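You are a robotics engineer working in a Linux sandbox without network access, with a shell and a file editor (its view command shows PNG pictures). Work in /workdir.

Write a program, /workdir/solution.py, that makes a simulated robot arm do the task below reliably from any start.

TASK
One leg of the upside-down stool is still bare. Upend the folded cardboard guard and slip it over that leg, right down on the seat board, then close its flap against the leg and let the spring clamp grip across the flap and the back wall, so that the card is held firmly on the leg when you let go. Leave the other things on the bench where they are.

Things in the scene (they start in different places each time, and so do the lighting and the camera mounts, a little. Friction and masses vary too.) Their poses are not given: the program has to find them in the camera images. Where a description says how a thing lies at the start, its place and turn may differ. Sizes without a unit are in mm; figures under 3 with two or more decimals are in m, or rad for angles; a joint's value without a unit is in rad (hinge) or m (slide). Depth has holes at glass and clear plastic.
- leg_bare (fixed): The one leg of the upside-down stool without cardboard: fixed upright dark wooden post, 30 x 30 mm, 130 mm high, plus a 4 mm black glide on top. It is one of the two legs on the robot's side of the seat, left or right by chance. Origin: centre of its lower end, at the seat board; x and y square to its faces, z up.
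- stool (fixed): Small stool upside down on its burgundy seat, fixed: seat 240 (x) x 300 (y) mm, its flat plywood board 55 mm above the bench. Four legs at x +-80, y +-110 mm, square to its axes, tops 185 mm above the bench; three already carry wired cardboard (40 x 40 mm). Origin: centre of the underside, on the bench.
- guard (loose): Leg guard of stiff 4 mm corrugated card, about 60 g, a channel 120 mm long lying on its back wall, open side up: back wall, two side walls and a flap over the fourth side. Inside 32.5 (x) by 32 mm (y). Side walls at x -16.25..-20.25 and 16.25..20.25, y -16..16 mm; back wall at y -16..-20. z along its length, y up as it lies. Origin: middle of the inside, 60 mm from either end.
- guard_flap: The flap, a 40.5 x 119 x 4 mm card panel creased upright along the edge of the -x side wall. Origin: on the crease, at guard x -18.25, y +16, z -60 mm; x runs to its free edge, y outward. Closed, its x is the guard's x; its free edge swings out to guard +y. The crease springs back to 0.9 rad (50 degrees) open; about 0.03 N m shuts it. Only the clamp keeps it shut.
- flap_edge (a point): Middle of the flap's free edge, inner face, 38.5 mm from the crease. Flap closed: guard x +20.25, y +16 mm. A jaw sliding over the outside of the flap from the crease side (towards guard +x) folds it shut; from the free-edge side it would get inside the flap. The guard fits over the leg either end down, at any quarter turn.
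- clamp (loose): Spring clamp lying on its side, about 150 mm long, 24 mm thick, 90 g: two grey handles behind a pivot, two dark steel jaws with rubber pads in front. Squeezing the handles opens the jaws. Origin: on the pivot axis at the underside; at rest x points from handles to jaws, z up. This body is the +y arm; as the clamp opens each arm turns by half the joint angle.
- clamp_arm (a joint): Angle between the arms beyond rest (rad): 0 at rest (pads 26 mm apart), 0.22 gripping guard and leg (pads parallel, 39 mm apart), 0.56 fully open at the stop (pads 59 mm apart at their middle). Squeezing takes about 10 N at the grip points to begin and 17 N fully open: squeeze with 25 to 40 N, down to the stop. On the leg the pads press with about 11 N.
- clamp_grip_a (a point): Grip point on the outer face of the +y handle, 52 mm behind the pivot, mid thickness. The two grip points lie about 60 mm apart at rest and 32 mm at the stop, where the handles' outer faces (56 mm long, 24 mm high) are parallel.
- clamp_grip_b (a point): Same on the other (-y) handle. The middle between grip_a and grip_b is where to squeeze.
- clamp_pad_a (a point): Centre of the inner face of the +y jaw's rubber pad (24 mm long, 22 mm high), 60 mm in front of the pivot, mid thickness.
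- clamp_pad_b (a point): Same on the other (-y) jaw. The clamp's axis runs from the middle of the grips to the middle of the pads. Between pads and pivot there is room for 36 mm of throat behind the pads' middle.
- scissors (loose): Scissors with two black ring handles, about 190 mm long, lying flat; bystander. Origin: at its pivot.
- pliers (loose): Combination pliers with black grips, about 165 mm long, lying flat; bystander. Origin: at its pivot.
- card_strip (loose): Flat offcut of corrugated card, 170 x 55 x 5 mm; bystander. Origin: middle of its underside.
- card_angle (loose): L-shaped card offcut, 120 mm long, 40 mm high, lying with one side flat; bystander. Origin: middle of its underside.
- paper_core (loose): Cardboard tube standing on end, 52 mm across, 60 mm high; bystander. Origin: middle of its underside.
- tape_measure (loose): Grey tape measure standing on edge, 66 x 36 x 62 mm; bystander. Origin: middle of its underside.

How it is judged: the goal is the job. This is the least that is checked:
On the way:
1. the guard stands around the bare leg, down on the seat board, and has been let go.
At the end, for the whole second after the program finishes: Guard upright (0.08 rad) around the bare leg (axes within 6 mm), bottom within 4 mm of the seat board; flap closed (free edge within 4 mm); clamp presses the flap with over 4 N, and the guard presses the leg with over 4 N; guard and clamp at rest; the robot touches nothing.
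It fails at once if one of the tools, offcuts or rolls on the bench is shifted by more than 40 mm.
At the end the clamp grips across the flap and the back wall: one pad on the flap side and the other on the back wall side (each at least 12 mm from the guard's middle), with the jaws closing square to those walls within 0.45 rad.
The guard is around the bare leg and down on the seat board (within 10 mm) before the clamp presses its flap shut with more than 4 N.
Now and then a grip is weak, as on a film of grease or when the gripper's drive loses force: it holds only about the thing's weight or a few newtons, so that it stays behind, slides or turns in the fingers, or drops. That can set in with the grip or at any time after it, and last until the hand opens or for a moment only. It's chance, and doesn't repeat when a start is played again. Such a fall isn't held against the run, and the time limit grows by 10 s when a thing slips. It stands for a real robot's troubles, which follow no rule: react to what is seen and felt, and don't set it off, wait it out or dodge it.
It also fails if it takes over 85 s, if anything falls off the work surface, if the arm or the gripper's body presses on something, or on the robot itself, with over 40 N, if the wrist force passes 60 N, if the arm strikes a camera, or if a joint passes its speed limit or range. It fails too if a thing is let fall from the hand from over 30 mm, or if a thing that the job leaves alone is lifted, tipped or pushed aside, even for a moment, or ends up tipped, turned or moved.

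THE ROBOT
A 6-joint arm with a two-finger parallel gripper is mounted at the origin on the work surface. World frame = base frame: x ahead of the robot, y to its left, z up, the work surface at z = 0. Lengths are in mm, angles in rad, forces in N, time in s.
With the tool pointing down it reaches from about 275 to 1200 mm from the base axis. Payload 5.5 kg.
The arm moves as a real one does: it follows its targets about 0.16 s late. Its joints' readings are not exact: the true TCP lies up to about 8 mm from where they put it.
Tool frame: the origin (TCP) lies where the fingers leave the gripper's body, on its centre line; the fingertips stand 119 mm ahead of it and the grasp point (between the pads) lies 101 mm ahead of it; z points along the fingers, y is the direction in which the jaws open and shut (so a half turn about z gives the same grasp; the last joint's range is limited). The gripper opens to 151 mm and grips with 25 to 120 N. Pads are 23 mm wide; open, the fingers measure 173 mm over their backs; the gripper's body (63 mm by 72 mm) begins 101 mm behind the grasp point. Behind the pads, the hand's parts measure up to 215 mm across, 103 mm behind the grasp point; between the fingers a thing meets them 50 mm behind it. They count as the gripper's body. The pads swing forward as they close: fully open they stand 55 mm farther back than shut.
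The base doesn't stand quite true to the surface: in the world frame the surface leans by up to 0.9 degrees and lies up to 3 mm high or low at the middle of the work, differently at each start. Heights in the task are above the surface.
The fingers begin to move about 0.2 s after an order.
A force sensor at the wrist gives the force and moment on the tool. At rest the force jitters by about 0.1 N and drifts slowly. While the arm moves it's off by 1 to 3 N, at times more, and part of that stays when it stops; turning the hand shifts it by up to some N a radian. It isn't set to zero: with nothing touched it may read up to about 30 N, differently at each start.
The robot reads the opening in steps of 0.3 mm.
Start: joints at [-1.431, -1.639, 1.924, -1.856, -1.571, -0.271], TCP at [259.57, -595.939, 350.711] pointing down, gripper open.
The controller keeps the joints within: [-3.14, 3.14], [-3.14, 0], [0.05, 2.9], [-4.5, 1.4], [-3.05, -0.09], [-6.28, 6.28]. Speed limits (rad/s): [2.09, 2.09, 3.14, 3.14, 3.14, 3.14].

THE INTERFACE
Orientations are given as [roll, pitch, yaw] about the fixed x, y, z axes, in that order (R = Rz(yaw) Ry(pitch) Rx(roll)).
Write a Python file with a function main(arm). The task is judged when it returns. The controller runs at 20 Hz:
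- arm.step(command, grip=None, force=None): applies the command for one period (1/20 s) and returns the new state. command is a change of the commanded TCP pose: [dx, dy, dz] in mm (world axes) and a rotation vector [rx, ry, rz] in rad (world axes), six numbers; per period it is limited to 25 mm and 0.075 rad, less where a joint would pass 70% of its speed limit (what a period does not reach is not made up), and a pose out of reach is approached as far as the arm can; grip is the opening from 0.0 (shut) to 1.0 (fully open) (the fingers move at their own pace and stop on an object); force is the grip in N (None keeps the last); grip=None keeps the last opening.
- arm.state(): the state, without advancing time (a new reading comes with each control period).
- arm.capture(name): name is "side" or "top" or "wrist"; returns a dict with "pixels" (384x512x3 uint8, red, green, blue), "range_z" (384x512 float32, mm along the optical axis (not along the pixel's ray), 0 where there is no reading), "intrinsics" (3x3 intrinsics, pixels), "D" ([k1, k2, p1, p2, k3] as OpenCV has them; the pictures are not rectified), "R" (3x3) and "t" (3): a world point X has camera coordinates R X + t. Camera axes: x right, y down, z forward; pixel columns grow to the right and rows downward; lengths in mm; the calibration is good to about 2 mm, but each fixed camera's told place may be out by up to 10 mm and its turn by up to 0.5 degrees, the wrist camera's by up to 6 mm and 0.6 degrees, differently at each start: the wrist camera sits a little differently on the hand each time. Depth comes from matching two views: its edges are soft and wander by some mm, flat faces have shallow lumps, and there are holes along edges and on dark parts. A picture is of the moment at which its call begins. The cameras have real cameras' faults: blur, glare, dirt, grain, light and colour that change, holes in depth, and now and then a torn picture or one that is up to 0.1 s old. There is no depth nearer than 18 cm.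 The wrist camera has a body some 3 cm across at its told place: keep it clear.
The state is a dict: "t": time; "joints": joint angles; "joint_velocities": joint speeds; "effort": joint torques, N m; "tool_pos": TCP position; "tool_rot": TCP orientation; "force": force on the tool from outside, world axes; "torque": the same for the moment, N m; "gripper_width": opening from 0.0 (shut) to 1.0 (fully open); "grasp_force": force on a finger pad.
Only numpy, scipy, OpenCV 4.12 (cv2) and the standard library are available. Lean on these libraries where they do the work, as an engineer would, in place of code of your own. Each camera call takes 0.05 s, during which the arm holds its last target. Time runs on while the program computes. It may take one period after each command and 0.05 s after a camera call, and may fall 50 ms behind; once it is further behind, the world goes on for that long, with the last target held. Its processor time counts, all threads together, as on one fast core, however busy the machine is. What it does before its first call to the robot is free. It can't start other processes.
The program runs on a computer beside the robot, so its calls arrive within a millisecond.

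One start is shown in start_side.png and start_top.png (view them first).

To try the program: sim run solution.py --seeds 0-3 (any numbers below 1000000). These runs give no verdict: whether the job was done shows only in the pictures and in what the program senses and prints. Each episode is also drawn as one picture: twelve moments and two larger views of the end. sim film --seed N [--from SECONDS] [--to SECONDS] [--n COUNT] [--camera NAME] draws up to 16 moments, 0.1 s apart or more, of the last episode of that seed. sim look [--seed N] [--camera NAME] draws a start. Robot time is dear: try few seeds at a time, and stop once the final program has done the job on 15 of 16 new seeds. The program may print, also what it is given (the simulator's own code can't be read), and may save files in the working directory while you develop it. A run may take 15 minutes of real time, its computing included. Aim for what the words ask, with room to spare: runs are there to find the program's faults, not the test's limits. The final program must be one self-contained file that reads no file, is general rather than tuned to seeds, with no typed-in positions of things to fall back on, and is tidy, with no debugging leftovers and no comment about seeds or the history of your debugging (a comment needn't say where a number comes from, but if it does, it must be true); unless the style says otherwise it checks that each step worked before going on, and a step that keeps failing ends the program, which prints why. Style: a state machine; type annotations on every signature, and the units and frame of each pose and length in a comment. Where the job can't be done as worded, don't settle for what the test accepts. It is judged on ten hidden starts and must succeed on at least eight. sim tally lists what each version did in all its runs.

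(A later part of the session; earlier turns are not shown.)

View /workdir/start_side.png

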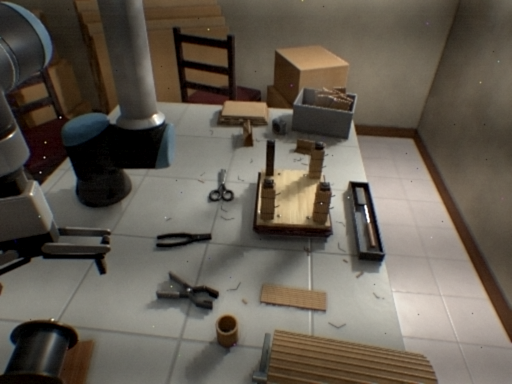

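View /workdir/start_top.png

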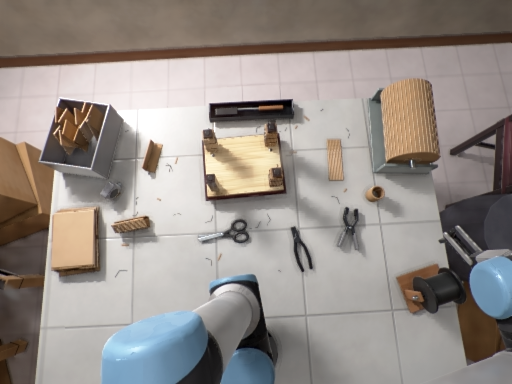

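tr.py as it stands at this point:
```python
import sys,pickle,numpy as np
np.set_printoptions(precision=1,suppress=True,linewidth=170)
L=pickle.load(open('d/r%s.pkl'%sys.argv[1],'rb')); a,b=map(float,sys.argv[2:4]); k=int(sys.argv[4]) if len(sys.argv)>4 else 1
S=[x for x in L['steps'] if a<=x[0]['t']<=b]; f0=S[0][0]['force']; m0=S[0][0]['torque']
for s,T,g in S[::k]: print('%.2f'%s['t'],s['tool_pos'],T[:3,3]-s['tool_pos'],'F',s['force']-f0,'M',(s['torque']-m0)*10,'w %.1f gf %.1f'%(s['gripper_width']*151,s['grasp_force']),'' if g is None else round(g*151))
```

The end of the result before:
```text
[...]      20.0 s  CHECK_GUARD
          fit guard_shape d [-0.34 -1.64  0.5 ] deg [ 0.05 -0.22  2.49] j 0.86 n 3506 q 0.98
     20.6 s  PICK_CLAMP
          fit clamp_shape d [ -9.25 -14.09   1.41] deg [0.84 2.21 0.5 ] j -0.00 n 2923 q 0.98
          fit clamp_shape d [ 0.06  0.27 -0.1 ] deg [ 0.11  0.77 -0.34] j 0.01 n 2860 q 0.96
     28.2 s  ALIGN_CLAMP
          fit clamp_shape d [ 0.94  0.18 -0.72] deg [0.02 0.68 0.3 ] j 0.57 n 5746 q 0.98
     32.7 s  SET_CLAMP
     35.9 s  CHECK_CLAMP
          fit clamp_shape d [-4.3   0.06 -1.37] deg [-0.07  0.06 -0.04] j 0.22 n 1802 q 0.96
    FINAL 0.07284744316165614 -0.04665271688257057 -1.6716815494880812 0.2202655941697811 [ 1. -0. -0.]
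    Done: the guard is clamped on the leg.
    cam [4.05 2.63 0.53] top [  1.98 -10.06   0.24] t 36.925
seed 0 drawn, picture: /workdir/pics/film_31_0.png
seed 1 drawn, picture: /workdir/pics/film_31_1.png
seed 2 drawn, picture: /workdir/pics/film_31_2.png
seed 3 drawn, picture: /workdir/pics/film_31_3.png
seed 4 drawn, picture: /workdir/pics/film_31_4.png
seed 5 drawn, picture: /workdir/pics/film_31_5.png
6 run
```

```bash
cd /workdir; cat > x.py <<'E'
import sys,pickle,cv2,numpy as np, solution as S
def sc(P,i,j,c,k=7,n=480,col=(0,0,0),im=None):
    if im is None:
      im=np.full((n,n,3),255,np.uint8)
      for t in range(-200,201,10):
        a=int(n/2+t*k); cc=(220,220,220) if t else (150,150,255)
        cv2.line(im,(a,0),(a,n),cc);cv2.line(im,(0,a),(n,a),cc)
    u=((P[:,i]-c[0])*k+n/2).astype(int);v=(n/2-(P[:,j]-c[1])*k).astype(int);m=(u>=0)&(v>=0)&(u<n-1)&(v<n-1)
    im[v[m],u[m]]=col
    return im
def pts(v):
    px=np.dstack(np.indices((384,512),float)[::-1]); f=cv2.undistortPoints(px.reshape(-1,1,2),v['K'],v['D']).reshape(384,512,2)
    P=S.apply(v['camera'],np.dstack([f,np.ones((384,512))])*v['depth'][...,None]); return P[np.isfinite(v['depth'])]
if __name__=='__main__':
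  cols=[]
  for seed,i in [a.split(':') for a in sys.argv[1:]]:
    i=int(i);L=pickle.load(open('d/r%s.pkl'%seed,'rb')); v=L['views'][i]; P=pts(v)
    j,ps,hs,T=[f for f in L['fits'] if f[0]==i and len(f[1])==4][-1]
    Q=S.apply(S.inv(T),P); Q=Q[(abs(Q[:,2])<57)&(abs(Q[:,0])<40)]
    im=sc(Q,0,1,(0,14))
    for p,h in zip(ps,hs):
        c=S.apply(p,np.array([(-1,-1,0),(1,-1,0),(1,1,0),(-1,1,0)])*h); cv2.polylines(im,[np.c_[c[:,0]*7+240,240-(c[:,1]-14)*7].astype(np.int32)],True,(0,180,0))
    rgb=v['rgb'][30:330,110:410,::-1]; rgb=cv2.resize(cv2.convertScaleAbs(rgb,alpha=120/rgb.mean()),(480,480),interpolation=cv2.INTER_CUBIC)
    cols.append(np.vstack([rgb,im]))
  cv2.imwrite('v.png',np.hstack(cols))
E
python3 x.py 1:4 3:4 2:5 4:4; cp v.png v2.png; python3 x.py 1:2 4:2 1:5 4:5; python3 tr.py 4 5.5 6.6
```

View /workdir/v2.png

View /workdir/v.png

```text
5.52 [ 408.5 -292.1   98. ] [ 0. -0. -0.] F [0. 0. 0.] M [0. 0. 0.] w 66.0 gf 0.0 0
5.57 [ 408.5 -292.2   97.9] [ 0. -0. -0.] F [-0.  -0.   0.2] M [ 0.1 -0.   0. ] w 66.0 gf 0.0 0
5.62 [ 408.5 -292.2   97.9] [ 0. -0. -0.] F [-0.1 -0.1 -0. ] M [-0.  -0.   0.1] w 59.8 gf 0.0 0
5.67 [ 408.5 -292.2   97.9] [ 0. -0. -0.] F [-0.  -0.3 -0. ] M [-0.1 -0.1  0.1] w 51.7 gf 0.0 0
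5.72 [ 408.6 -292.2   98. ] [-0.   0.  -0.1] F [0.1 2.  7.4] M [-7.2 -6.6  2.4] w 43.6 gf 3.5 0
5.77 [ 408.8 -292.4   98.3] [-0.3  0.2 -0.4] F [-1.   4.6  9.7] M [-4.9 -5.   2.6] w 40.5 gf 29.6 0
5.82 [ 408.8 -292.4   98.4] [-0.3  0.2 -0.5] F [-1.1  4.4  9.8] M [-5.9 -5.4  2.7] w 40.5 gf 29.5 0
5.87 [ 408.8 -292.4   98.4] [-0.3  0.2 -0.5] F [-0.8  4.3  9.4] M [-5.9 -5.3  2.7] w 40.5 gf 29.5 0
5.92 [ 408.8 -292.4   98.4] [-0.3  0.2 -0.5] F [-0.8  4.   8.9] M [-5.9 -5.6  3. ] w 40.5 gf 29.4 
5.97 [ 408.8 -292.3   98.7] [-0.2  0.2  1.7] F [ 1.2 -0.7  0.5] M [-2.7 -4.7  2.4] w 40.2 gf 30.2 
6.02 [ 408.6 -292.2   99.9] [0.  0.  5.5] F [-0.  -0.1 -1.9] M [ 3.4  1.4 -0. ] w 40.2 gf 30.3 
6.07 [ 408.5 -292.1  102.9] [ 0.2 -0.1 10. ] F [ 0.2 -0.3 -2.5] M [ 3.1  1.2 -0. ] w 40.2 gf 30.3 
6.12 [ 408.6 -292.1  107.6] [ 0.2 -0.  12.8] F [-0.5 -0.5 -2.4] M [ 2.6  1.1 -0.1] w 40.2 gf 30.3 
6.17 [ 408.7 -292.2  113.6] [ 0.2  0.1 14.3] F [-0.2 -0.3 -2.2] M [ 1.9  0.7 -0. ] w 40.2 gf 30.3 
6.22 [ 408.9 -292.2  120. ] [ 0.1  0.1 13.7] F [ 0.5  0.3 -0.3] M [1.1 0.5 0.1] w 40.2 gf 30.3 
6.27 [ 409.  -292.3  126. ] [-0.   0.2 11.1] F [-0.7 -0.9 -0.2] M [0.4 0.2 0. ] w 40.2 gf 30.3 
6.32 [ 409.1 -292.3  130.8] [-0.1  0.2  7.1] F [-0.7 -0.8  0.3] M [0.4 0.1 0.1] w 40.2 gf 30.3 
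6.37 [ 409.1 -292.2  134.4] [-0.1  0.2  6.5] F [-0.3 -0.1 -0.7] M [ 1.6 -0.3  0.8] w 39.9 gf 32.9 
6.42 [ 409.  -292.2  138. ] [-0.   0.1  8.9] F [ 0.5 -0.6 -2. ] M [2.3 0.8 0. ] w 39.9 gf 31.6 
6.47 [ 409.  -292.1  142.7] [ 0.   0.  13.2] F [-0.7 -1.3 -3.2] M [3.  1.  0.1] w 39.5 gf 34.8 
6.52 [ 409.  -292.1  149.4] [ 0.   0.  18.5] F [ 0.2  0.5 -2.7] M [ 3.6  1.4 -0. ] w 39.5 gf 34.9 
6.57 [ 409.1 -292.2  158.5] [-0.1  0.2 24.4] F [ 0.5  0.7 -3.1] M [3.8 1.5 0. ] w 39.5 gf 34.9
```

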